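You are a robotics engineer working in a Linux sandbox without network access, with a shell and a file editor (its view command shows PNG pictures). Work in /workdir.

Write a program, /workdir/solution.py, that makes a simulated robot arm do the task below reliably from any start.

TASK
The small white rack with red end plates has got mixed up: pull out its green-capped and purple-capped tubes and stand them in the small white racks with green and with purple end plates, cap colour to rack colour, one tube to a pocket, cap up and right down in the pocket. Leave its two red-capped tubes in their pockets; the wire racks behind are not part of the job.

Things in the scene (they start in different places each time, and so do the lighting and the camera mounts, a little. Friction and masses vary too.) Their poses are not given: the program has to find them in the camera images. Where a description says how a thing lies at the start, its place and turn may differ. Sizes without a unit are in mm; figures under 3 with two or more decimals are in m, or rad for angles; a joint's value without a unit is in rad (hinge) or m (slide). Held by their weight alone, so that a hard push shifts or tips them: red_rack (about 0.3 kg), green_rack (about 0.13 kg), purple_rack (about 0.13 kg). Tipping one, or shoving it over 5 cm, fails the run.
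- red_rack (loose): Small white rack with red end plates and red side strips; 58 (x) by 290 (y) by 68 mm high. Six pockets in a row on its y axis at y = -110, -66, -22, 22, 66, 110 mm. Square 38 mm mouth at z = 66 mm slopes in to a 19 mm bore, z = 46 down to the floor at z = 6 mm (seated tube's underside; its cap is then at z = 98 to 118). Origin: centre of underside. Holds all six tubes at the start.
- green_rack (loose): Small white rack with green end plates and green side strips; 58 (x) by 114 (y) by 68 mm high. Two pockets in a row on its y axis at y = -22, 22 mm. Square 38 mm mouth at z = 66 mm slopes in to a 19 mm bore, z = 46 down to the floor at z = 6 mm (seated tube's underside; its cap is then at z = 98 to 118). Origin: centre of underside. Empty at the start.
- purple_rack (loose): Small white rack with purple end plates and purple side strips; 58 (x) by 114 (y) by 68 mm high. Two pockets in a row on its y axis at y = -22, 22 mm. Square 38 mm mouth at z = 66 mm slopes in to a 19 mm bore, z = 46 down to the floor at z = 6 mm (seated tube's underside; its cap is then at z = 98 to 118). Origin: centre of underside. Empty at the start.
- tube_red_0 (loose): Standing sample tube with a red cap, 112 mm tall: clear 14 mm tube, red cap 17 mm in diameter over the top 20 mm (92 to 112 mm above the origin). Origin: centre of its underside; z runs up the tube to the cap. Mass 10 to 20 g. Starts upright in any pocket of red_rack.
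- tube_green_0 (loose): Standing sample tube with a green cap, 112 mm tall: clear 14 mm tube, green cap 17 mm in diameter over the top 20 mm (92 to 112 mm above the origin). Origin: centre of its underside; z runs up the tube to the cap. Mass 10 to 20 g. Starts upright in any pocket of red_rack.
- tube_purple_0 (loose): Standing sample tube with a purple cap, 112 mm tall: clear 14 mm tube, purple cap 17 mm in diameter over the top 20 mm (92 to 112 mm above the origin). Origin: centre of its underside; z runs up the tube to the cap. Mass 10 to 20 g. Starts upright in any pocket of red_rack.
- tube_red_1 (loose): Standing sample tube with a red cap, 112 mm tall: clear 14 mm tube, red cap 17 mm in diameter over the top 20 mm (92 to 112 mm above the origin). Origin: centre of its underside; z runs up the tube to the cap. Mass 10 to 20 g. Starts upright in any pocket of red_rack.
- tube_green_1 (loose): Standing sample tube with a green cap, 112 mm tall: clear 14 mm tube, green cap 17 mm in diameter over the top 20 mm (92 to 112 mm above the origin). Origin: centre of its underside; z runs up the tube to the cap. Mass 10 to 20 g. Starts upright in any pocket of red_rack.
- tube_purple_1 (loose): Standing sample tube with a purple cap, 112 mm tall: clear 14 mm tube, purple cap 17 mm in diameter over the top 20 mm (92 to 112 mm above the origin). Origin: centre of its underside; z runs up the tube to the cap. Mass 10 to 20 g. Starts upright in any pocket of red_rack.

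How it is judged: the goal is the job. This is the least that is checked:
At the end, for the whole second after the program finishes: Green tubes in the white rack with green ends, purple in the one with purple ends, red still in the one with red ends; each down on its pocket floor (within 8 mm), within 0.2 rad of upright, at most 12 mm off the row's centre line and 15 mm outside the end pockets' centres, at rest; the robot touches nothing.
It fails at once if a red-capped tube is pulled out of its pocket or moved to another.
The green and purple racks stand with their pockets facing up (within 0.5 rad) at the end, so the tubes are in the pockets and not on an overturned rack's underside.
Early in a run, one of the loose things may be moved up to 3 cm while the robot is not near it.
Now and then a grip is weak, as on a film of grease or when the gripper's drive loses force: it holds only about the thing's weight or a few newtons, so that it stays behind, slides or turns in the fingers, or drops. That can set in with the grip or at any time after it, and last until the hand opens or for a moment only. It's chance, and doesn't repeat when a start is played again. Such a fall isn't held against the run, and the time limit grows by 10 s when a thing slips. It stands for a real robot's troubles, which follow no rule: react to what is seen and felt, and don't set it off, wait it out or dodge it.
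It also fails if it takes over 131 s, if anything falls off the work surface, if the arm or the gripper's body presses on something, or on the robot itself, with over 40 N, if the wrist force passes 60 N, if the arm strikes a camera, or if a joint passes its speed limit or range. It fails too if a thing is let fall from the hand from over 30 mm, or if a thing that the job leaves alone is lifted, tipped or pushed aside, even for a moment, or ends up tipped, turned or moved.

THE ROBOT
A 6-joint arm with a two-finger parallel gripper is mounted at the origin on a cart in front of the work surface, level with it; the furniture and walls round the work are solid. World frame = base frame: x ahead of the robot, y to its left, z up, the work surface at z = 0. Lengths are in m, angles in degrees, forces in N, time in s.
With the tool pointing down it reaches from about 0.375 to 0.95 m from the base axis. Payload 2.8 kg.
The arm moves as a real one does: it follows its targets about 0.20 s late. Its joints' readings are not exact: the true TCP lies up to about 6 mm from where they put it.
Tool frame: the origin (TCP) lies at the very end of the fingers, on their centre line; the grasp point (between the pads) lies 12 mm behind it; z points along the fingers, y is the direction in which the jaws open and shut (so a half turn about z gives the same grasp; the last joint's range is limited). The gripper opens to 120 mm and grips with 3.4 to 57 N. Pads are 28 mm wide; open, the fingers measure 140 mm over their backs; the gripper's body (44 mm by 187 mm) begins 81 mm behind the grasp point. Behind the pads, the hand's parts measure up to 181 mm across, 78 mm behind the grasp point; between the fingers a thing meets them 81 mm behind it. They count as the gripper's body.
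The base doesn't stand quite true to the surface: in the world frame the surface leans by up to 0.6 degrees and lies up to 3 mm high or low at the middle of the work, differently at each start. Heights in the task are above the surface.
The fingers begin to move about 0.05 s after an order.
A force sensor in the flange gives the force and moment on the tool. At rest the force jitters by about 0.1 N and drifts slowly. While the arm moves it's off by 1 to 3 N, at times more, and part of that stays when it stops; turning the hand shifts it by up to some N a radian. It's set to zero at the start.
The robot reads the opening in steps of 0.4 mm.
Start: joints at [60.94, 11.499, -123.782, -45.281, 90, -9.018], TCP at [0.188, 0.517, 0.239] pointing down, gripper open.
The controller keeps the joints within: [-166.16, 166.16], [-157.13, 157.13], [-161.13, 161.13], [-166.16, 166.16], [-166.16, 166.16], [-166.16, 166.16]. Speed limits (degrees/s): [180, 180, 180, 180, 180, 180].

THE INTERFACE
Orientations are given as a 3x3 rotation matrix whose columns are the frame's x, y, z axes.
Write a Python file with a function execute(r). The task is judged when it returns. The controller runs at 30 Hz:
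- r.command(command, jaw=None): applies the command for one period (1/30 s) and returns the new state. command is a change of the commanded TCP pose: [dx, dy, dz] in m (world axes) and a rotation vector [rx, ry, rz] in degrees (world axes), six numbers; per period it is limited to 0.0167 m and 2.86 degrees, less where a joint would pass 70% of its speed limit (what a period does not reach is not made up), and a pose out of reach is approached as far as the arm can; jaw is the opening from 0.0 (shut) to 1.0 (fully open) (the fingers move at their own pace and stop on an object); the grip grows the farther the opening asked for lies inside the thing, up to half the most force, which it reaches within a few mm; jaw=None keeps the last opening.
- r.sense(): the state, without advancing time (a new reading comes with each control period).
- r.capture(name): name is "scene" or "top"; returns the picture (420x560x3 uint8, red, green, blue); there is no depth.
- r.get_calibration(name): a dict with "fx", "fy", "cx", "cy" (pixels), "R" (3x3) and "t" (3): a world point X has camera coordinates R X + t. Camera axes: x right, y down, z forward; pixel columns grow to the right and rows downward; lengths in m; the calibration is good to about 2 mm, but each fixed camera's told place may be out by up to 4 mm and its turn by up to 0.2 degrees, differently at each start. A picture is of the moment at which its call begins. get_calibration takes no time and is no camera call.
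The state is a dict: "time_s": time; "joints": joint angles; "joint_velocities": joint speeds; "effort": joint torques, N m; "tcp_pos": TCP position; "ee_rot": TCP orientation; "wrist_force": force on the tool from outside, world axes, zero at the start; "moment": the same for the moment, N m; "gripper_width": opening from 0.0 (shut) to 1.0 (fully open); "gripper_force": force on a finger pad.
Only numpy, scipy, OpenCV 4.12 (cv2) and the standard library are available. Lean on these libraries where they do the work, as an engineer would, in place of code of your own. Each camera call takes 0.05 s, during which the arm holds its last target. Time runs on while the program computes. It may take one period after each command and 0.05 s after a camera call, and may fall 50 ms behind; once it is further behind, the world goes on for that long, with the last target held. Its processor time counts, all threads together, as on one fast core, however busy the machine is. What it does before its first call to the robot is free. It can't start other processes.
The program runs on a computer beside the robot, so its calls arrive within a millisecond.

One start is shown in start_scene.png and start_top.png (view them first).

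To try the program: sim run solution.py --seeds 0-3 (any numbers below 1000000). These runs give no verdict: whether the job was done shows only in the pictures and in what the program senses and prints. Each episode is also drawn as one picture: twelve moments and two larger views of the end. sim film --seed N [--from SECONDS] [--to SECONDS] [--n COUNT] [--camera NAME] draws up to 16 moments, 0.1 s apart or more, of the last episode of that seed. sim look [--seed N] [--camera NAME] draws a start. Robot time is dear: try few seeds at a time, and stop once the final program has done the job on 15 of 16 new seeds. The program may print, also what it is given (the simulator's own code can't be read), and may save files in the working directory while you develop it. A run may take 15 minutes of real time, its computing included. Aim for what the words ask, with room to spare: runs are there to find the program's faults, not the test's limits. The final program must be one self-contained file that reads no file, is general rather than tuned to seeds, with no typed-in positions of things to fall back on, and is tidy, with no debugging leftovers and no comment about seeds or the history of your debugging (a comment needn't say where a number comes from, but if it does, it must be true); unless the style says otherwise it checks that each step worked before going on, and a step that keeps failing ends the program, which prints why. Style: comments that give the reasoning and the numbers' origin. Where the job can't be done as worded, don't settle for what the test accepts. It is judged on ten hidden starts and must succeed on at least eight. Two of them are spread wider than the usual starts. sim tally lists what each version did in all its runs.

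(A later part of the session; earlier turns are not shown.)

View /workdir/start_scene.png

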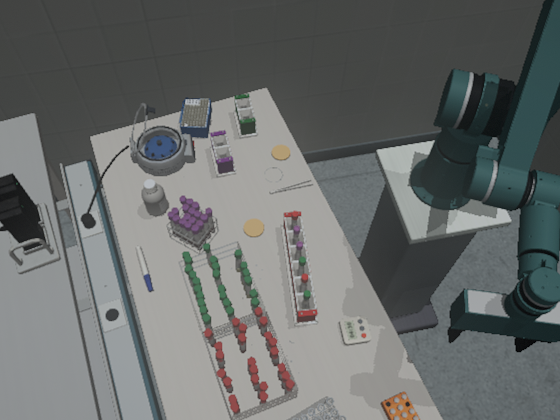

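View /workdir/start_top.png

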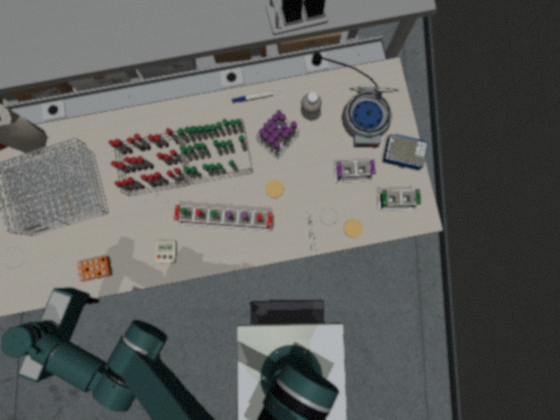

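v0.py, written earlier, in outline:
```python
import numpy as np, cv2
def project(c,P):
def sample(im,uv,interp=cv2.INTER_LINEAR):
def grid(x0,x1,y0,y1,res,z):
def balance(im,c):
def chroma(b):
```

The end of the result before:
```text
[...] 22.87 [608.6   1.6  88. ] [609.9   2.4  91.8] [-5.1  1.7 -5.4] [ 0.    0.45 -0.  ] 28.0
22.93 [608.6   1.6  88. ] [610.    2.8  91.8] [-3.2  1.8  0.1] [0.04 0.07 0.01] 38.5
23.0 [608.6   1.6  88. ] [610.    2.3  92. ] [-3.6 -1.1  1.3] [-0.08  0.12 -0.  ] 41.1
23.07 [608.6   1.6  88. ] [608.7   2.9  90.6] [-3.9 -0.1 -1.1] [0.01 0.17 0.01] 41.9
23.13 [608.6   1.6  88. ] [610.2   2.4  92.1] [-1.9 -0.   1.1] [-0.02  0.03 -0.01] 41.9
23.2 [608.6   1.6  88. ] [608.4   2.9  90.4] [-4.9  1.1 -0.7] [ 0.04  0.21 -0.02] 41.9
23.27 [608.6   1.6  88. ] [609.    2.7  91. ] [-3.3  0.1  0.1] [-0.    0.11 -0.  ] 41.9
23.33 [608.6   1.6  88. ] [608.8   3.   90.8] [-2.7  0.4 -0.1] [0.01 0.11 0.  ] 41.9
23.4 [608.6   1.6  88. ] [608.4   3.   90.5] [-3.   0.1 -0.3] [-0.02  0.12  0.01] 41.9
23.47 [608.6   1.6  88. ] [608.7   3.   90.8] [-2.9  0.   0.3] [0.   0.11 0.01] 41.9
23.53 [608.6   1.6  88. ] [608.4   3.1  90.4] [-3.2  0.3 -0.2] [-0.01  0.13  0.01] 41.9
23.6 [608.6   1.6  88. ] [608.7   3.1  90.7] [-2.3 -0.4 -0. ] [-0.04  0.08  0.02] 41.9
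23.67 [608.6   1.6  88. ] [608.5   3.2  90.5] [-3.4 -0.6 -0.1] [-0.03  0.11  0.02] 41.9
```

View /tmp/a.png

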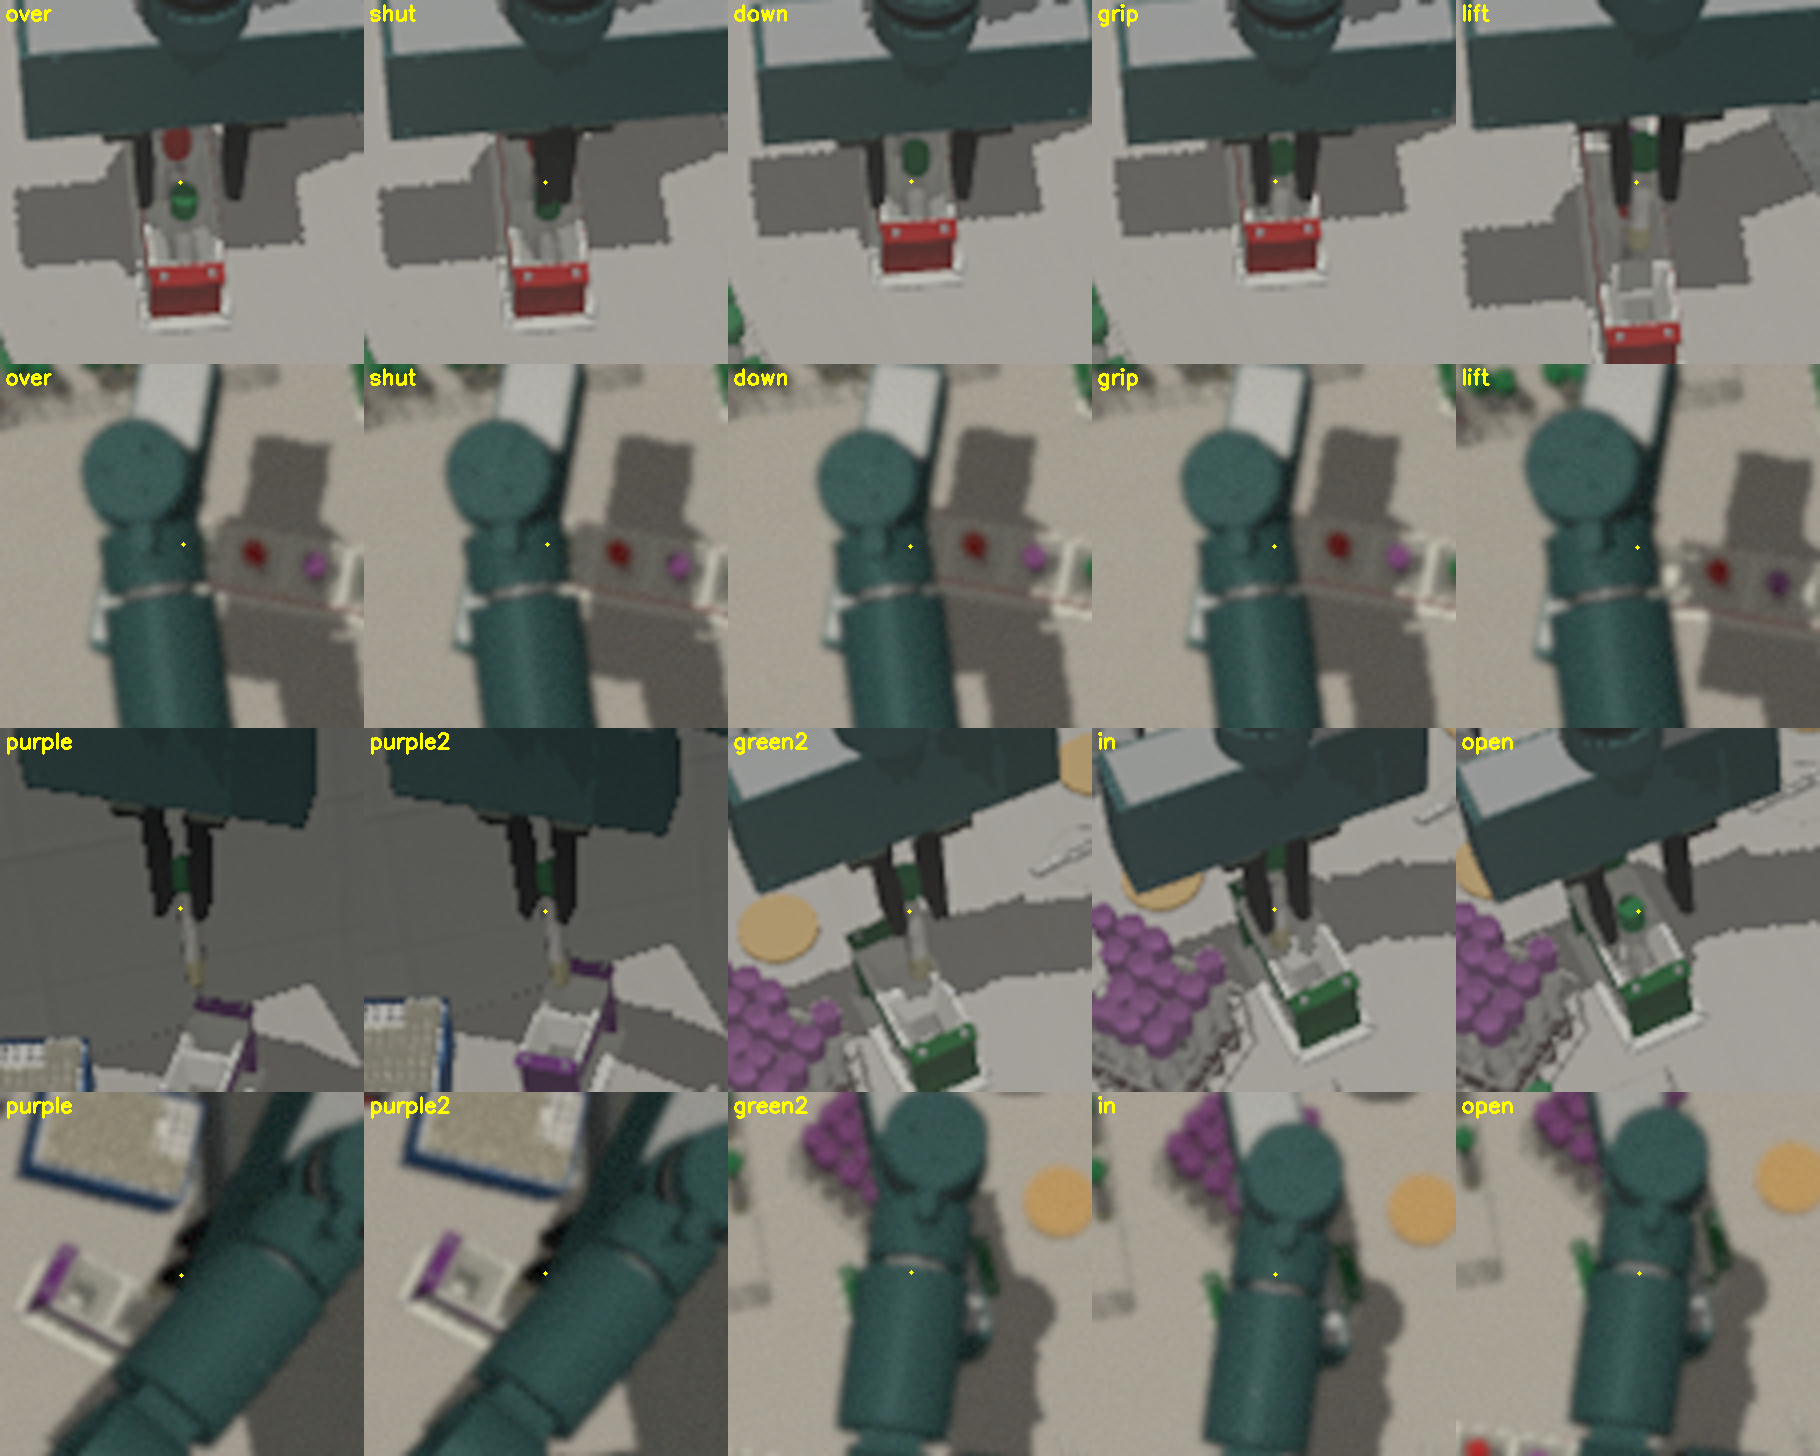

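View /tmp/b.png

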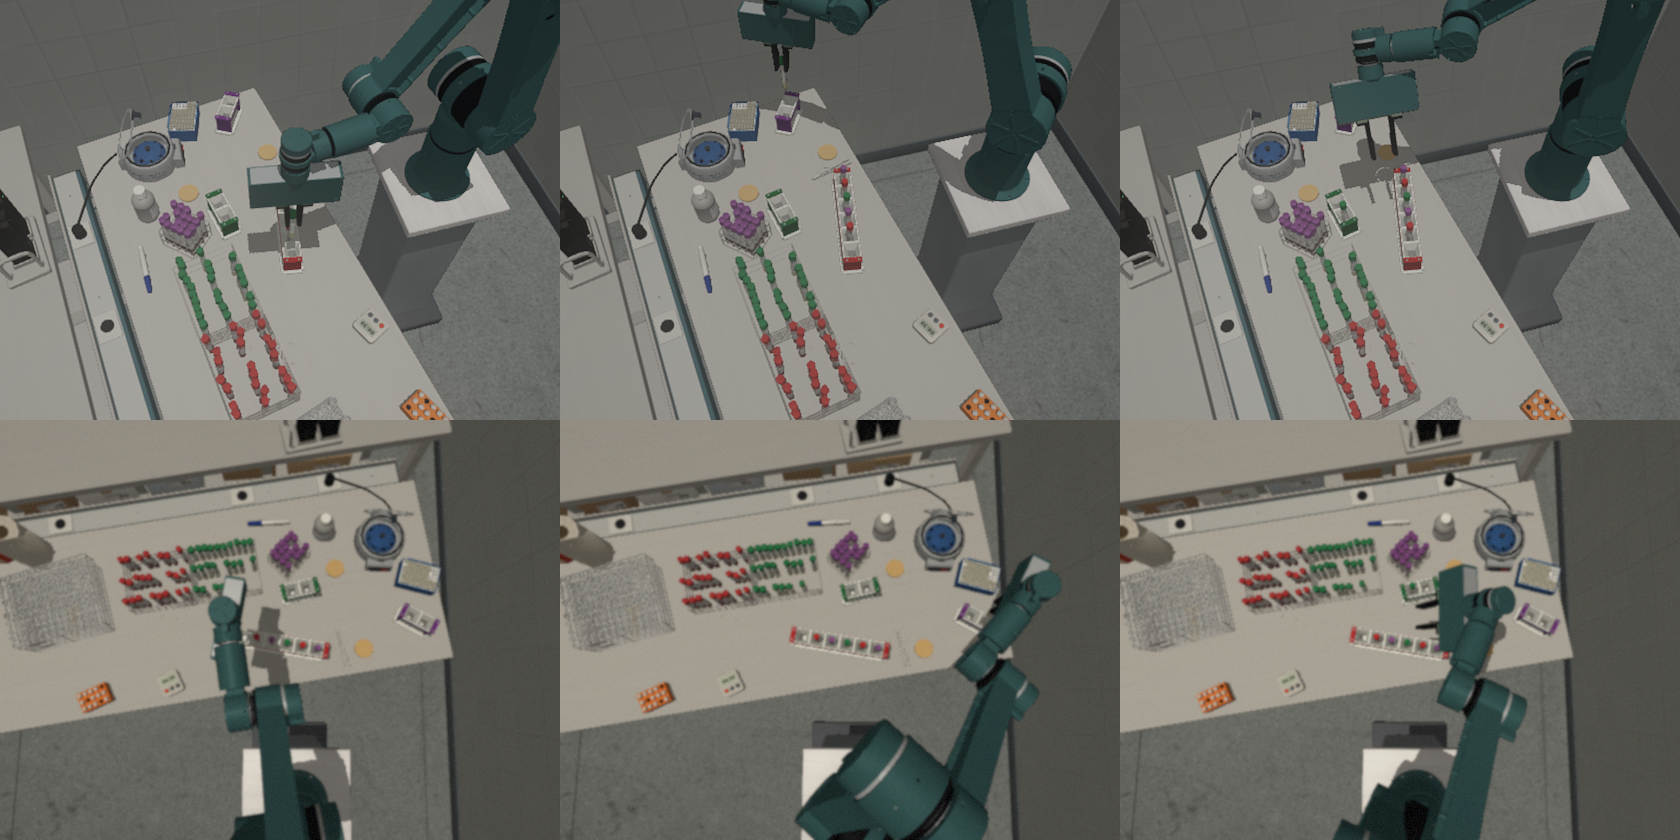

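```bash
cd /workdir; cat > show2.py <<'E'
from v0 import *
import pickle
log,pics,cal=pickle.load(open('exp1.pkl','rb'))
cals=[cal['scene'],cal['top']]
for n in ('start','high','lift','purple'):
    maps=[chroma(balance(pics[n][k],cal[k])) for k in ('scene','top')]
    print(n,np.round(coarse(maps,cals,'green',.05),3))
row=[]
for n in ('grip','lift','purple','green2'):
    p=pics[n]; s=p['s']; u,v=np.round(project(cal['scene'],s['tcp_pos']))
    im=cv2.resize(cv2.getRectSubPix(p['scene'],(45,81),(u,v+10)),None,fx=10,fy=10,interpolation=cv2.INTER_CUBIC)
    im=cv2.convertScaleAbs(im,alpha=1.5)
    for q in ([0,0,0],[0,0,.083],[0,0,-.019],[.014,.0085,0],[-.014,.0085,0],[.014,-.0085,0],[-.014,-.0085,0]):
        a=project(cal['scene'],s['tcp_pos']+s['ee_rot']@q)
        cv2.circle(im,(int(225+10*(a[0]-u)),int(305+10*(a[1]-v))),3,(255,255,0),-1)
    row.append(im)
cv2.imwrite('/tmp/a.png',np.hstack(row)[...,::-1])
# kinematics: product of exponentials, general fit
from scipy.spatial.transform import Rotation as Ro
from scipy.optimize import least_squares
Q=np.radians([l['joints'] for l in log[::4]]);Pp=np.array([l['tcp_pos'] for l in log[::4]]);Rr=np.array([l['ee_rot'] for l in log[::4]])
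import itertools
best=[]
for axs in itertools.product(range(3),repeat=2):
  for sg in itertools.product((1,-1),repeat=5):
    A=np.array([np.eye(3)[i] for i in (2,1,1,1)+axs])*np.array((1,)+sg)[:,None]
    R=Ro.identity(len(Q));Rs=[]
    for i in range(6): R=R*Ro.from_rotvec(Q[:,i:i+1]*A[i]); Rs.append(R.as_matrix())
    E=np.transpose(Rs[-1],(0,2,1))@Rr
    best.append((E.std(0).sum(),A,E.mean(0),Rs))
best.sort(key=lambda b:b[0]); e,A,E,Rs=best[0]; print(e,best[1][0],A,np.round(E,3))
M=np.concatenate(Rs,2).reshape(-1,18); x=np.linalg.lstsq(M,Pp.ravel(),rcond=1e-5)[0]; print(np.round(x.reshape(6,3),4),np.abs(M@x-Pp.ravel()).max())
E
python3 show2.py
```

View /tmp/a.png

```text
start [ 0.833  0.613 -0.02   0.209]
high [ 0.699  0.613 -0.011  0.209]
lift [ 0.822  0.622 -0.005  0.209]
purple [ 0.853  0.622 -0.005  0.209]
1.7605819493347342e-15 0.6277334727928359 [[ 0.  0.  1.]
 [ 0.  1.  0.]
 [-0. -1. -0.]
 [ 0.  1.  0.]
 [ 0.  0.  1.]
 [-0. -1. -0.]] [[ 0. -1. -0.]
 [-0.  0. -1.]
 [ 1.  0. -0.]]
[[ 0.      0.0216  0.3299]
 [-0.      0.0216  0.4193]
 [-0.      0.0216  0.369 ]
 [-0.      0.0216  0.1   ]
 [-0.     -0.12    0.1   ]
 [-0.     -0.12   -0.    ]] 7.216449660063518e-16
```

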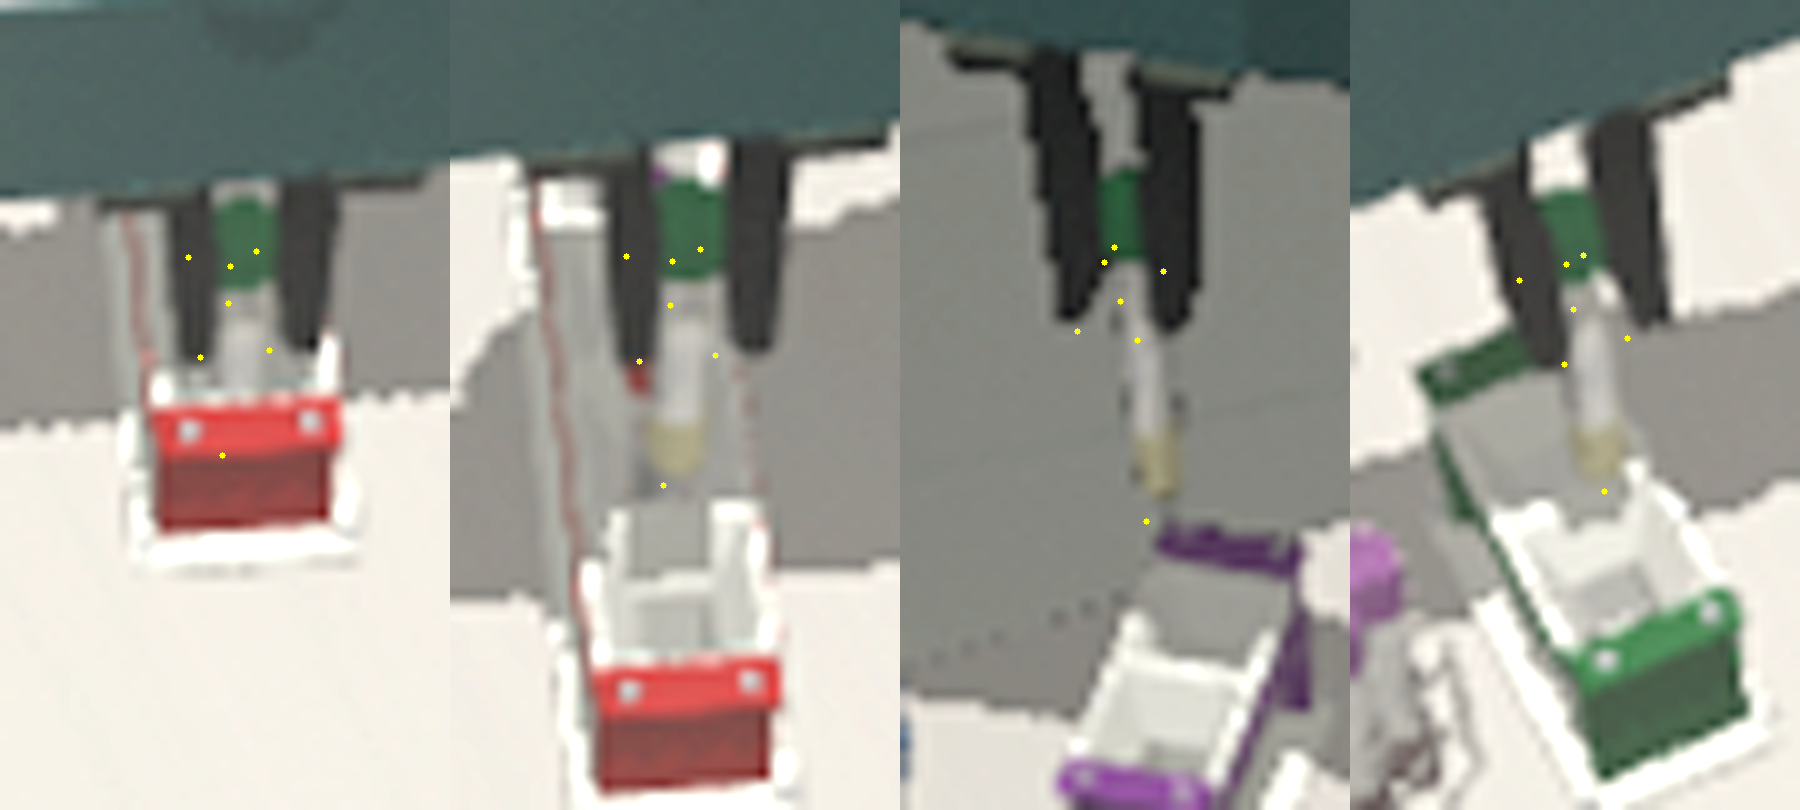

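```bash
cd /workdir; cat > v1.py <<'E'
import numpy as np, cv2, itertools
from scipy.optimize import least_squares
from scipy.special import ndtr
from scipy.spatial.transform import Rotation
UP=np.array([0,0,1.])
def unit(v): return v/np.linalg.norm(v)
def box(x,y,z): return np.array(list(itertools.product(x,y,z)),float)
def rz(a): return Rotation.from_rotvec([0,0,a]).as_matrix()
def cyl(a,b,r):
    ax=unit(b-a); u=unit(np.cross(ax,[.3,.5,.81])); t=np.linspace(0,2*np.pi,12,endpoint=False)[:,None]
    ring=r*(np.cos(t)*u+np.sin(t)*np.cross(ax,u)); return np.vstack([a+ring,b+ring])
class Cam:
    def __init__(s,c,blur):
        s.R=np.array(c['R']);s.t=np.array(c['t']);s.f=np.array([c['fx'],c['fy']]);s.c=np.array([c['cx'],c['cy']]);s.eye=-s.R.T@s.t;s.blur=blur
    def project(s,P):
        Q=P@s.R.T+s.t; return s.f*Q[...,:2]/Q[...,2:]+s.c
    def cover(s,pts,px):
        uv=s.project(pts); h=uv[cv2.convexHull(uv.astype('f4'),returnPoints=False)[:,0]]
        e=np.roll(h,-1,0)-h; n=np.c_[-e[:,1],e[:,0]]/(np.linalg.norm(e,axis=1)[:,None]+1e-9)
        return ndtr((px@n.T-(h*n).sum(1)).min(1)/s.blur)
    def mask(s,solids,grow):
        m=np.zeros((420,560),'u1')
        for p in solids: cv2.fillConvexPoly(m,cv2.convexHull(np.round(s.project(p)).astype('i4')),1)
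        return cv2.dilate(m,cv2.getStructuringElement(cv2.MORPH_ELLIPSE,(2*grow+1,)*2))>0
def maps(b):
    R,G,B=cv2.split(b); top=np.maximum(np.maximum(R,G),B); d=top+.1
    return dict(red=np.clip((R-G-2*np.abs(G-B))/d,0,None),green=np.clip((G-np.maximum(R,B))/d,0,None),purple=np.clip((np.minimum(R,B)-G)/d,0,None),
      yellow=np.clip((np.minimum(R,G)-B-np.abs(R-G))/d,0,None),dark=np.clip((.5-top)/.25,0,1))
def fit(cam,img,solids,x0,region,prior=None):
    v,u=np.nonzero(region); px=np.c_[u,v].astype(float); y=img[v,u].astype(float)
    def res(x):
        A=np.stack([cam.cover(s,px) for s in solids(x)],1)
        g=np.linalg.lstsq(A,y,rcond=1e-3)[0]; res.g=g
        return A@g-y
    o=least_squares(res,x0,x_scale=.002,method='lm',xtol=1e-4,ftol=1e-3,max_nfev=80)
    r=res(o.x); return o.x,1-(r@r)/(y@y+1e-9),res.g
def rack_parts(pose,half,z=0):
    R=rz(pose[2]);c=np.array([pose[0],pose[1],z]); o=[]
    for s in(-1,1):
        o.append(box((-.023,.023),(s*(half-.006),s*(half+.006)),(.066,.068))@R.T+c)
    return o,R,c
def fit_rack(cam,img,pose,half,pockets):
    def solids(p):
        o,R,c=rack_parts(p,half); ey=(cam.eye-c)@R[:,1]
        if abs(ey)>half:
            s=np.sign(ey); o.append(box((-.023,.023),(s*(half-.006),s*(half+.006)),(.006,.068))@R.T+c)
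        return o
    for it in range(2):
        _,R,c=rack_parts(pose,half)
        reg=cam.mask(solids(pose),4)
        hide=[cyl(c+R[:,1]*y+.098*UP,c+R[:,1]*y+.118*UP,.0095) for y in pockets]
        sx=np.sign((cam.eye-c)@R[:,0]); hide.append(box((sx*.025,sx*.03),(-half-.006,half-.006),(.005,.058))@R.T+c)
        reg&=~cam.mask(hide,1)
        pose,q,g=fit(cam,img,solids,pose,reg)
    return pose,q,g
if __name__=="__main__":
    import pickle,time,v0
    np.set_printoptions(suppress=True,linewidth=200)
    co=pickle.load(open('coarse.pkl','rb')); P6=np.arange(-2.5,3)*.044
    for f,res in co.items():
        d=pickle.load(open(f,'rb')); cams=[Cam(d['scene_cal'],.7),Cam(d['top_cal'],1.)]
        M=[maps(v0.balance(d[n][0],d[n+'_cal'])) for n in('scene','top')]; line=f[5:7]; t=time.time()
        for col,h,pk in(('red',.138,P6),('green',.05,[]),('purple',.05,[])):
            o=[fit_rack(c,m[col],np.array(res[col][1:]),h,pk) for c,m in zip(cams,M)]
            line+=' | %s q %.2f %.2f g%.2f'%(np.round((o[0][0]-o[1][0])*[1000,1000,57.3],1),o[0][1],o[1][1],o[0][2][0])
            if col=='red': red=o
        print(line,round(time.time()-t,2))
        for k in (0,1):
          _,R,c=rack_parts(red[k][0],.138); line='     '
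          for y in P6:
            p=c+R[:,1]*y; cap=lambda x:[cyl(p+R@[x[0]-1,x[1]-1,.098],p+R@[x[0]-1,x[1]-1,.118],.0085)]
            reg=cams[k].mask(cap([1,1]),0); col=max(('red','green','purple'),key=lambda n:np.median(M[k][n][reg]))
            reg=cams[k].mask(cap([1,1]),3)
            if col=='red': reg&=~cams[k].mask(rack_parts(red[k][0],.138)[0],1)
            x,q,g=fit(cams[k],M[k][col],cap,np.ones(2),reg)
            line+=' %s%s %.2f %.2f'%(col[0],np.round((x-1)*1000,1),q,g[0])
          print(line)
E
python3 v1.py
```

```text
00 | [-8.6 -0.2  0.3] q 0.84 0.94 g0.47 | [-5.6  2.3  0.5] q 0.85 0.91 g0.25 | [-7.9  2.2 -0.4] q 0.87 0.94 g0.31 0.08
      p[-1.2 -0.2] 0.94 0.22 r[-0.1 -0.2] 0.97 0.48 g[-1.3 -0.6] 0.95 0.24 p[-0.5  1. ] 0.94 0.22 r[0.  0.2] 0.97 0.47 g[-0.2 -1.7] 0.95 0.24
      p[-0.1  0.1] 0.97 0.28 r[ 0.9 -0.5] 0.99 0.62 g[-0.1  0.3] 0.97 0.31 p[-0.4  1.1] 0.96 0.28 r[0.6 0.7] 0.98 0.60 g[0.7 0.7] 0.96 0.31
01 | [ 7.7 -2.  -0. ] q 0.77 0.96 g0.62 | [ 8.6 -0.1 -0.1] q 0.84 0.91 g0.36 | [ 9.9 -0.1 -0.5] q 0.84 0.92 g0.39 0.09
      g[ 0.  -0.8] 0.91 0.32 p[-0.4 -1. ] 0.90 0.28 p[-0.2  0.2] 0.91 0.29 g[ 0.1 -0.4] 0.95 0.33 r[0.8 0.1] 0.94 0.59 r[0.3 0.3] 0.94 0.59
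      g[ 2.  -0.8] 0.97 0.34 p[ 0.9 -1.4] 0.95 0.29 p[ 0.5 -1.2] 0.95 0.29 g[ 1.6 -0.6] 0.95 0.32 r[ 1.7 -1.1] 0.95 0.56 r[1.8 1.6] 0.98 0.63
02 | [-1.3  4.7  0.2] q 0.77 0.96 g0.45 | [-2.9 10.6  1.1] q 0.77 0.90 g0.37 | [-0.1 12.5  0.2] q 0.83 0.93 g0.37 0.09
      r[-0.1  2.4] 0.93 0.68 p[0.1 2.6] 0.94 0.30 p[-0.6  2.3] 0.94 0.30 r[0.3 1.7] 0.97 0.64 g[-1.8 -0.8] 0.96 0.35 g[-0.2  0.5] 0.96 0.35
      r[0.9 0.3] 0.99 0.62 p[ 0.6 -0. ] 0.97 0.29 p[0.2 1. ] 0.97 0.30 r[1.1 0.4] 0.99 0.65 g[-0.4  0.4] 0.98 0.34 g[1.  0.9] 0.95 0.32
03 | [5.2 1.4 0.1] q 0.79 0.96 g0.58 | [3.3 1.6 0.7] q 0.82 0.93 g0.36 | [7.  1.5 0.2] q 0.87 0.92 g0.38 0.09
      p[-1.   2.4] 0.94 0.28 g[-0.9  1.4] 0.95 0.34 r[-0.1  1.4] 0.95 0.60 r[-0.9  1.8] 0.95 0.59 p[-1.1  0.8] 0.92 0.28 g[-1.2 -0.5] 0.96 0.33
      p[0.4 0.9] 0.96 0.28 g[1.2 0.3] 0.97 0.31 r[ 1.4 -0.7] 0.97 0.58 r[ 0.3 -0.3] 0.97 0.60 p[ 0.5 -0.7] 0.97 0.29 g[ 1.2 -0.5] 0.96 0.31
04 | [ 2.5 -3.9  0.4] q 0.82 0.96 g0.50 | [ 4.8 -5.6  0.2] q 0.86 0.89 g0.27 | [ 7.3 -9.8 -0.6] q 0.90 0.91 g0.37 0.09
      g[ 0.3 -1.9] 0.88 0.22 p[ 0.7 -2.2] 0.93 0.22 p[ 0.4 -1.7] 0.92 0.23 r[-0.3 -0.7] 0.94 0.47 r[-0.9 -0.6] 0.95 0.48 g[-0.3 -1.3] 0.92 0.26
      g[1.8 1.1] 0.96 0.33 p[ 1.7 -0.7] 0.99 0.35 p[1.9 0.3] 0.97 0.33 r[ 0.5 -1.3] 0.97 0.59 r[-0.2 -1.5] 0.96 0.57 g[ 0.9 -0.8] 0.88 0.29
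05 | [ 4.5 -2.6  0.6] q 0.75 0.93 g0.58 | [ 7.3 -1.1  0.7] q 0.79 0.86 g0.36 | [ 7.5 -1.1  1.7] q 0.86 0.95 g0.41 0.09
      p[0.3 0.6] 0.95 0.32 g[-0.9 -0.5] 0.91 0.33 r[-1.2  0.6] 0.95 0.60 p[-0.1 -1.5] 0.94 0.31 r[-1.6  0.3] 0.95 0.60 g[-1.6 -1.9] 0.93 0.33
      p[ 1.8 -0.4] 0.98 0.36 g[ 1.  -0.9] 0.89 0.29 r[-0.1 -1.8] 0.96 0.56 p[ 1.3 -1.9] 0.94 0.33 r[-0.9 -2.3] 0.93 0.53 g[ 0.1 -1.3] 0.79 0.26
06 | [ 3.1 -1.4  0.2] q 0.82 0.96 g0.49 | [ 2.5 -0.5  0. ] q 0.86 0.93 g0.31 | [ 5.1  0.4 -0.1] q 0.85 0.95 g0.38 0.08
      g[ 0.5 -0.7] 0.89 0.22 p[-0.7 -0.3] 0.93 0.22 r[-0.9 -1.6] 0.95 0.47 p[-0.3 -2.3] 0.93 0.23 g[-0.8 -1.6] 0.92 0.25 r[ 0.5 -0.4] 0.96 0.49
      g[2.4 0. ] 0.94 0.25 p[ 0.5 -0.3] 0.98 0.26 r[ 0.3 -1. ] 0.97 0.50 p[ 0.8 -1.3] 0.96 0.25 g[0.9 0.1] 0.90 0.23 r[1.9 2.5] 0.98 0.55
07 | [-2.6  1.  -0. ] q 0.85 0.96 g0.49 | [-2.5  2.4 -0.5] q 0.87 0.92 g0.28 | [-3.5  3.1  0.3] q 0.88 0.94 g0.26 0.07
      r[-0.3  0.5] 0.94 0.31 p[-0.  -0.6] 0.90 0.22 g[-1.7 -2.4] 0.88 0.24 g[-0.9 -1.9] 0.89 0.25 p[-1.2 -2. ] 0.91 0.22 r[-1.8 -0.9] 0.93 0.48
      r[ 0.5 -0.4] 0.97 0.61 p[ 0.9 -0.1] 0.96 0.29 g[-0.2  0. ] 0.92 0.30 g[ 0.1 -0.6] 0.91 0.31 p[-0.4 -0.8] 0.95 0.29 r[-0.9  0.2] 0.97 0.60
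08 | [7.7 1.  0.5] q 0.83 0.90 g0.50 | [ 8.  -0.3 -0.6] q 0.86 0.89 g0.30 | [6.8 0.1 1.5] q 0.80 0.93 g0.31 0.08
      r[-1.4 -0.3] 0.96 0.35 g[-1.6 -2. ] 0.92 0.24 g[-2.  -1.4] 0.92 0.25 p[-1.6 -0.6] 0.91 0.23 r[-1. -0.] 0.93 0.45 p[-1.6 -1.5] 0.90 0.23
      r[0.9 0.3] 0.99 0.64 g[2.3 0.4] 0.95 0.33 g[ 1.  -0.2] 0.94 0.32 p[ 0.3 -0.5] 0.96 0.33 r[ 0.4 -1.3] 0.95 0.57 p[0.5 0.3] 0.95 0.34
09 | [-3.1  3.9  0.9] q 0.77 0.95 g0.56 | [-0.9  5.7 -1.6] q 0.80 0.87 g0.35 | [-6.6  5.1  1. ] q 0.80 0.95 g0.37 0.11
      g[-2.7  0.6] 0.88 0.31 g[-2.2 -0.5] 0.95 0.34 p[-1.8  0.8] 0.95 0.28 r[-0.6  1. ] 0.96 0.61 p[-2.   0.3] 0.94 0.28 r[-0.  -0.1] 0.96 0.60
      g[2.2 1.3] 0.95 0.32 g[ 1.5 -0.3] 0.94 0.31 p[1.2 1. ] 0.96 0.30 r[1.3 0.1] 0.97 0.61 p[-0.5 -1. ] 0.95 0.29 r[ 1.2 -0.1] 0.97 0.59
10 | [0.1 0.  0. ] q 0.87 0.96 g0.45 | [ 2.1  2.4 -0.5] q 0.86 0.92 g0.22 | [0.9 0.6 0.6] q 0.91 0.91 g0.33 0.07
      g[ 0.5 -0.6] 0.88 0.20 p[ 0.4 -1.2] 0.94 0.20 r[ 0.7 -0.2] 0.96 0.44 p[-0.6 -0.4] 0.95 0.21 r[ 0.1 -0.6] 0.96 0.44 g[-0.3 -1. ] 0.94 0.22
      g[1.9 0.4] 0.93 0.23 p[ 1.5 -1.2] 0.97 0.25 r[ 1.5 -0.7] 0.98 0.49 p[ 0.5 -0.6] 0.98 0.25 r[ 0.7 -1.1] 0.97 0.48 g[ 1.  -0.9] 0.92 0.22
11 | [ 2.  -7.8  0.2] q 0.83 0.94 g0.24 | [ 3.4 -1.6 -0. ] q 0.84 0.90 g0.38 | [ 5.4 -0.1 -0.1] q 0.83 0.93 g0.38 0.09
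      r[-1.6  7.4] 0.70 0.74 r[-0.9  9.7] 0.86 0.63 g[-1.6  8.6] 0.95 0.35 p[-0.5  8.8] 0.92 0.30 p[-1.2  8.4] 0.88 0.30 g[0.3 7.7] 0.96 0.36
      r[-0.4  0.6] 0.97 0.59 r[0.2 1.7] 0.97 0.60 g[-0.2  1.1] 0.98 0.34 p[ 0. -0.] 0.96 0.29 p[-0.8  0.3] 0.97 0.30 g[1.  0.2] 0.97 0.34
12 | [ 1.9 -3.9  0.3] q 0.75 0.94 g0.58 | [ 0.1 -5.2 -0.2] q 0.85 0.93 g0.37 | [ 4.1 -7.6  0.9] q 0.85 0.88 g0.33 0.08
      r[-1.6 -0.8] 0.96 0.65 g[-0.5 -0.6] 0.93 0.34 p[-0.7  0.9] 0.92 0.28 g[-1.  -0.1] 0.93 0.34 r[-1.9  1.3] 0.95 0.60 p[-1.9  0.1] 0.92 0.28
      r[ 0.5 -0.9] 0.97 0.61 g[ 1.6 -1.6] 0.95 0.31 p[ 1.3 -1.1] 0.93 0.27 g[ 1.3 -0.8] 0.92 0.29 r[-0.4 -0.7] 0.93 0.53 p[-0.6 -0.1] 0.96 0.30
13 | [-3.4 -2.2  0.1] q 0.79 0.96 g0.56 | [-4.1  0.5  1.4] q 0.82 0.95 g0.36 | [-1.1  0.8  0.9] q 0.80 0.94 g0.36 0.09
      p[0.  2.7] 0.92 0.29 r[-0.6  2.4] 0.94 0.62 g[0.1 2. ] 0.96 0.34 r[1.  0.9] 0.96 0.61 p[-1.1  0.5] 0.93 0.28 g[-0.7  0.5] 0.96 0.34
      p[1.2 0.5] 0.96 0.24 r[0.1 0.4] 0.96 0.49 g[1.4 0.9] 0.97 0.26 r[ 1.4 -1.2] 0.97 0.49 p[-0.  -0.9] 0.95 0.23 g[1.  0.1] 0.95 0.25
14 | [ 5.2 -1.  -0.1] q 0.83 0.95 g0.43 | [ 4.7 -1.9  0.2] q 0.88 0.85 g0.28 | [ 2.9 -1.9 -0.2] q 0.90 0.92 g0.25 0.07
      p[-0.3 -0.4] 0.92 0.19 g[-0.8 -0.4] 0.92 0.20 r[0.1 0.2] 0.94 0.42 r[-1.5 -0.5] 0.93 0.42 p[-2.   0.6] 0.90 0.20 g[-0.9  0.6] 0.90 0.21
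      p[0.5 0.1] 0.94 0.26 g[0.8 1.1] 0.94 0.30 r[ 1.  -0.1] 0.96 0.56 r[-0.9 -1.3] 0.96 0.55 p[-1.  0.] 0.93 0.26 g[0.8 0.1] 0.87 0.28
15 | [ 1.4 -1.9  0.2] q 0.73 0.95 g0.49 | [-0.6  6.5 -0. ] q 0.82 0.86 g0.39 | [ 2.8  3.7 -1.2] q 0.81 0.93 g0.36 0.08
      g[-0.6 -0.4] 0.89 0.32 p[-1.7  0.2] 0.95 0.30 r[0.1 0.8] 0.95 0.60 r[-0.3  0.2] 0.95 0.61 g[-0.3 -0.9] 0.92 0.33 p[-1.2 -0.1] 0.96 0.30
      g[ 1.8 -1.9] 0.93 0.24 p[ 0.4 -0.9] 0.96 0.29 r[ 1.4 -2.3] 0.96 0.48 r[ 1.1 -2.2] 0.94 0.46 g[ 1.1 -1.1] 0.85 0.20 p[-0.1 -0.1] 0.95 0.26
16 | [10.7  7.   2.1] q 0.72 0.95 g0.21 | [ 5.6  9.2 -2.1] q 0.79 0.91 g0.37 | [ 5.6  8.8 -1.6] q 0.83 0.89 g0.37 0.1
      p[-9.7  1. ] 0.93 0.29 p[-9.1  0.7] 0.94 0.29 g[-7.6 -0.7] 0.94 0.34 r[-5.4  1.4] 0.95 0.61 g[-3.9 -0.9] 0.93 0.34 r[-1.4  0.1] 0.95 0.60
      p[1.3 0.8] 0.99 0.31 p[ 0.  -0.6] 0.99 0.30 g[ 0.3 -0.1] 0.95 0.32 r[ 0.3 -0.3] 0.97 0.60 g[ 0.8 -1.4] 0.93 0.30 r[ 1.  -0.2] 0.99 0.63
17 | [ 6.2 -3.2  0.5] q 0.79 0.95 g0.60 | [11.6 -0.8  0.2] q 0.84 0.89 g0.37 | [10.3 -0.7  0.8] q 0.83 0.95 g0.38 0.08
      r[0.8 0.4] 0.96 0.62 g[-0.1 -1.5] 0.97 0.35 p[-0.5 -0.5] 0.94 0.30 r[0.4 0. ] 0.96 0.62 g[-0.1 -1.6] 0.97 0.35 p[-1.1  0.8] 0.93 0.30
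      r[ 2.3 -0.2] 0.98 0.55 g[ 1.6 -1.7] 0.98 0.29 p[ 0.8 -0.8] 0.97 0.26 r[ 1.1 -1.1] 0.96 0.50 g[ 1.5 -0.2] 0.96 0.26 p[-0.5  1.4] 0.97 0.26
```

```bash
cd /workdir; cat > dbg.py <<'E'
from v1 import *
import pickle,v0
co=pickle.load(open('coarse.pkl','rb')); rows=[[],[]]
for sd,col in ((2,'green'),(2,'purple'),(15,'green'),(4,'purple'),(16,'purple'),(9,'green'),(13,'purple')):
    f='data/%02d.pkl'%sd; d=pickle.load(open(f,'rb')); cam=Cam(d['scene_cal'],.7); b=v0.balance(d['scene'][0],d['scene_cal']); m=maps(b)[col]
    p,q,g=fit_rack(cam,m,np.array(co[f][col][1:]),.05,[]); print(g)
    o,R,c=rack_parts(p,.05); u,v=np.round(cam.project(c+.04*UP)).astype(int)
    for k,im in enumerate((b*190,np.dstack([m*600]*3))):
        im=cv2.resize(np.clip(im[v-30:v+30,u-16:u+16],0,255).astype('u1'),None,fx=8,fy=8,interpolation=cv2.INTER_NEAREST)
        for s in o+[box((-.023,.023),(.044,.056),(.006,.068))@R.T+c,box((-.019,.019),(.003,.041),(.066,))@R.T+c]:
            h=cv2.convexHull(((cam.project(s)-[u-16,v-30]+.5)*8).astype('i4')); cv2.polylines(im,[h],True,(255,255,0),1)
        rows[k].append(im)
cv2.imwrite('/tmp/a.png',np.vstack([np.hstack(r) for r in rows])[...,::-1])
E
python3 dbg.py
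```

View /tmp/a.png

```text
[0.37114042 0.1023009  0.27868982]
[0.36822451 0.05074345 0.32430156]
[0.38808287 0.07999192 0.28965209]
[0.37049794 0.17576673 0.14722019]
[0.37229934 0.08589254 0.28406675]
[0.354817   0.08277223 0.26651828]
[0.36353283 0.08723818 0.26400163]
```

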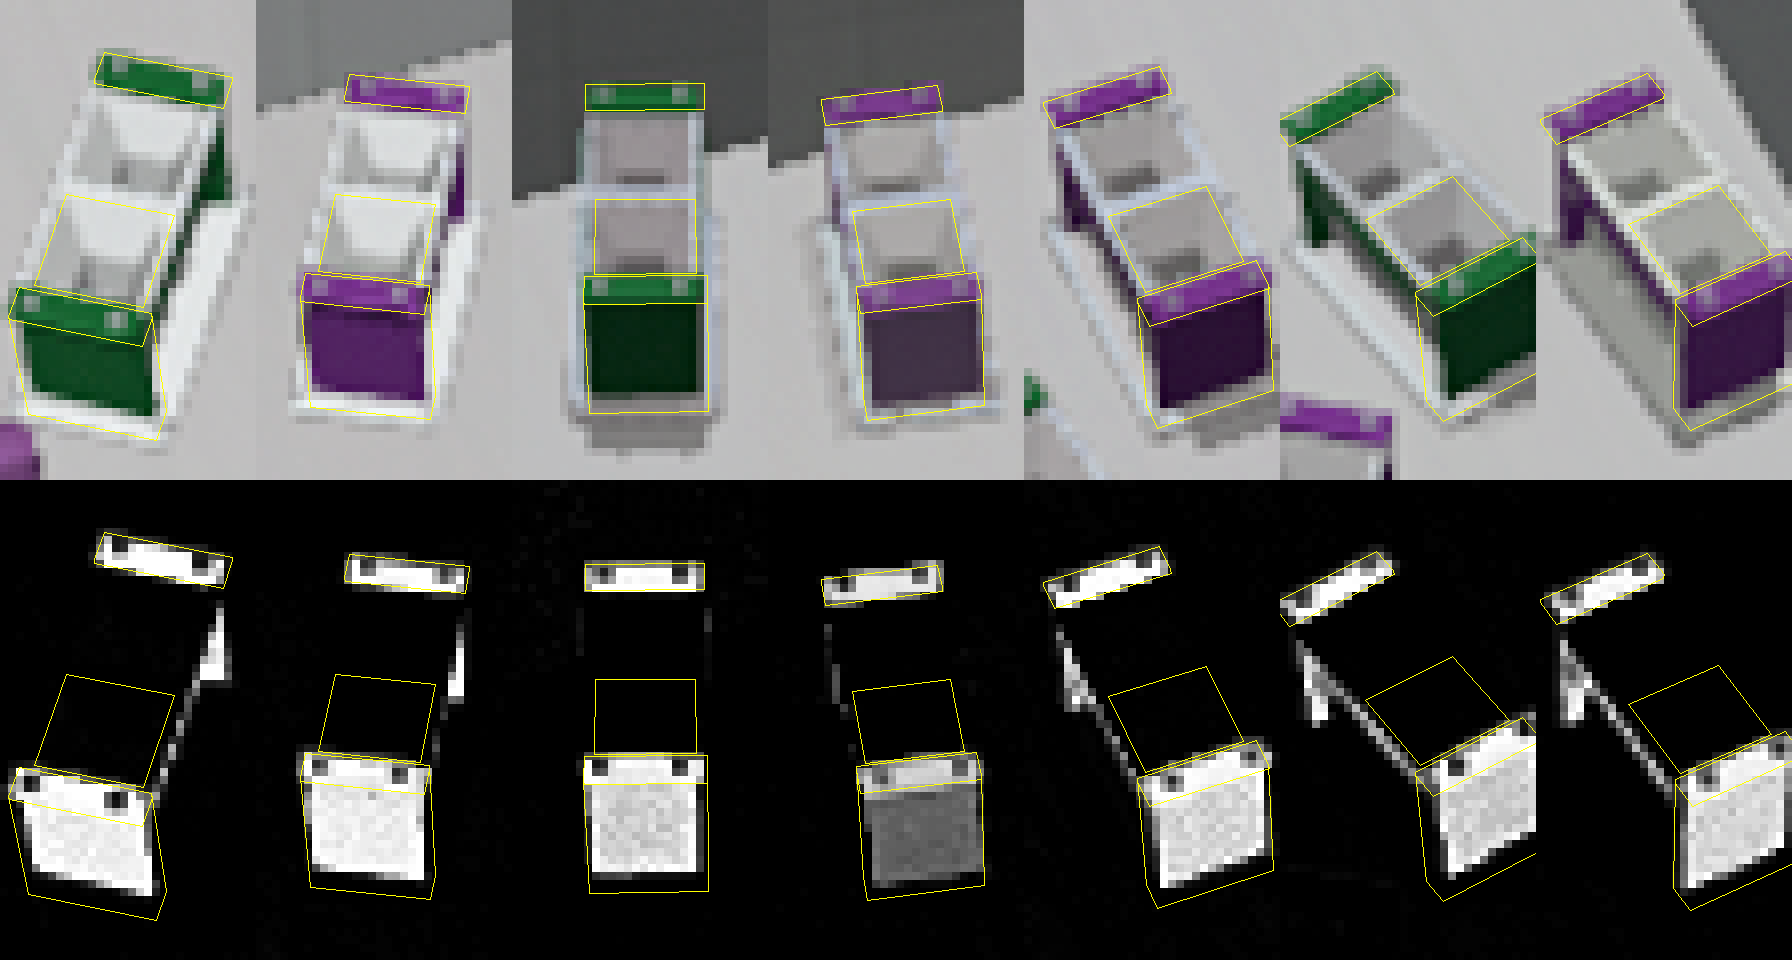

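```bash
cd /workdir; cat > geo.py <<'E'
from v1 import *
import pickle,v0
np.set_printoptions(suppress=True,linewidth=200,precision=2)
co=pickle.load(open('coarse.pkl','rb')); items=[]
for f in co:
    d=pickle.load(open(f,'rb')); cam=Cam(d['scene_cal'],.7); M=maps(v0.balance(d['scene'][0],d['scene_cal']))
    for col in('green','purple'):
        p,q,g=fit_rack(cam,M[col],np.array(co[f][col][1:]),.05,[]); o,R,c=rack_parts(p,.05)
        reg=cam.mask(o+[box((-.023,.023),(.044,.056),(.006,.068))@R.T+c],3)
        sx=np.sign((cam.eye-c)@R[:,0]); reg&=~cam.mask([box((sx*.024,sx*.028),(-.05,.034),(.005,.056))@R.T+c],1)
        v,u=np.nonzero(reg); items.append((cam,np.c_[u,v]*1.,M[col][v,u].astype(float),p))
def one(it,G,p):
    cam,px,y,_=it; R=rz(p[2]);c=np.array([p[0],p[1],0]); w,y0,y1,w2,y2,z0,zl=G[:7]/1000; cam.blur=G[7]
    S=[box((-w,w),(y0,y1),(zl,.068)),box((-w,w),(-y1,-y0),(.066,.068)),box((-w2,w2),(y0,y2),(z0,.066))]
    A=np.stack([cam.cover(s@R.T+c,px) for s in S],1); A[:,2]*=1-A[:,0]
    return A@np.linalg.lstsq(A,y,rcond=None)[0]-y
G=np.array([23,44,56,22,54,10,64,.5]); P=[it[3] for it in items]
for k in range(6):
    G=least_squares(lambda G:np.concatenate([one(it,G,p) for it,p in zip(items,P)]),G,max_nfev=6).x
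    P=[least_squares(lambda p:one(it,G,p),p,x_scale=.002).x for it,p in zip(items,P)]
    print(G,np.mean([1-(one(it,G,p)**2).sum()/(it[2]**2).sum() for it,p in zip(items,P)]))
D=np.array([p-it[3] for it,p in zip(items,P)])*[1000,1000,57];print(D.mean(0),D.std(0))
log,pics,cal=pickle.load(open('exp1.pkl','rb')); cam=Cam(cal['scene'],.5); items=[]
def fingers(s,G,d):
    a0,t0,a1,t1,i0=G[:5]/1000; w=s['gripper_width']*.06; 
    return [np.vstack([box((-a0,a0),(k*(w+i0),k*(w+t0)),(0,)),box((-a1,a1),(k*(w+i0),k*(w+t1)),(-.06,))])@s['ee_rot'].T+s['tcp_pos']+d for k in(-1,1)]
G=np.array([12,10,14,14,0.])
for n,p in pics.items():
    if n in('start','tilt2','in'): continue
    s=p['s']; m=maps(v0.balance(p['scene'],cal['scene']))['dark']
    body=box((-.024,.024),(-.095,.095),(-.085,-.17))@s['ee_rot'].T+s['tcp_pos']
    reg=cam.mask(fingers(s,G,0),6)&~cam.mask([body,box((-.02,.02),(-.06,.06),(-.065,-.09))@s['ee_rot'].T+s['tcp_pos']],2); v,u=np.nonzero(reg)
    ray=unit(s['tcp_pos']-cam.eye); e1=unit(np.cross(ray,UP)); items.append((n,s,np.c_[u,v]*1.,m[v,u].astype(float),np.array([e1,np.cross(ray,e1)])))
def one(it,G,x):
    A=np.maximum(*[cam.cover(f,it[2]) for f in fingers(it[1],G,x@it[4]/1000)]); return A-it[3]
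X=np.zeros((len(items),2))
o=least_squares(lambda z:np.concatenate([one(it,z[:5],x) for it,x in zip(items,z[5:].reshape(-1,2))]),np.r_[G,X.ravel()],loss='soft_l1',f_scale=.3)
print(o.x[:5])
for it,x in zip(items,o.x[5:].reshape(-1,2)): print(it[0],x,1-(one(it,o.x[:5],x)**2).sum()/(it[3]**2).sum())
row=[]
for it,x in list(zip(items,o.x[5:].reshape(-1,2)))[::2]:
    b=v0.balance(pics[it[0]]['scene'],cal['scene']);u,v=np.round(cam.project(it[1]['tcp_pos'])).astype(int);col=[]
    M=maps(b)
    for im in (b*190,np.dstack([M['dark']*255]*3),np.dstack([M['yellow']*1000,M['green']*600,M['purple']*600])):
        im=cv2.resize(np.clip(im[v-28:v+28,u-20:u+20],0,255).astype('u1'),None,fx=6,fy=6,interpolation=cv2.INTER_NEAREST)
        for s in fingers(it[1],o.x[:5],x@it[4]/1000): cv2.polylines(im,[cv2.convexHull(((cam.project(s)-[u-20,v-28]+.5)*6).astype('i4'))],True,(255,0,0),1)
        col.append(im)
    row.append(np.vstack(col))
cv2.imwrite('/tmp/a.png',np.hstack(row)[...,::-1])
E
python3 geo.py
```

View /tmp/a.png

```text
[22.46 43.61 54.91 20.5  54.69 16.   63.91  0.44] 0.9233022902060084
[22.27 43.6  54.95 20.59 52.05 12.73 63.71  0.37] 0.9272331156064596
[22.2  43.6  55.01 20.76 50.56 10.74 63.85  0.36] 0.9284207420399397
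[22.13 43.59 55.04 20.87 49.67  9.53 63.89  0.36] 0.9288550082517193
[22.09 43.59 55.06 20.97 49.07  8.69 63.91  0.36] 0.9290371097209955
[22.07 43.59 55.07 21.03 48.69  8.18 63.9   0.36] 0.9291048568294601
[-0.1  -0.14  0.02] [1.15 0.39 0.78]
[12.76  8.49 17.14  9.4   1.6 ]
high [4.5  0.33] 0.9690784826817306
over [3.9  1.14] 0.9687785556182966
shut [3.43 2.36] 0.9372908551479908
down [3.9  1.45] 0.9589445394700989
grip [3.87 0.97] 0.9597313219523201
lift [4.25 0.42] 0.9599481268171585
purple [ 3.4 -1.5] 0.948319603990665
purple2 [ 3.12 -1.63] 0.9415553404368984
green [ 3.27 -0.85] 0.9484223392404754
green2 [ 2.81 -0.68] 0.8852450637711465
open [2.56 0.29] 0.9355938207881216
up [ 3.25 -1.74] 0.9468921702749048
tilt1 [ 3.47 -1.96] 0.9643979802997901
```

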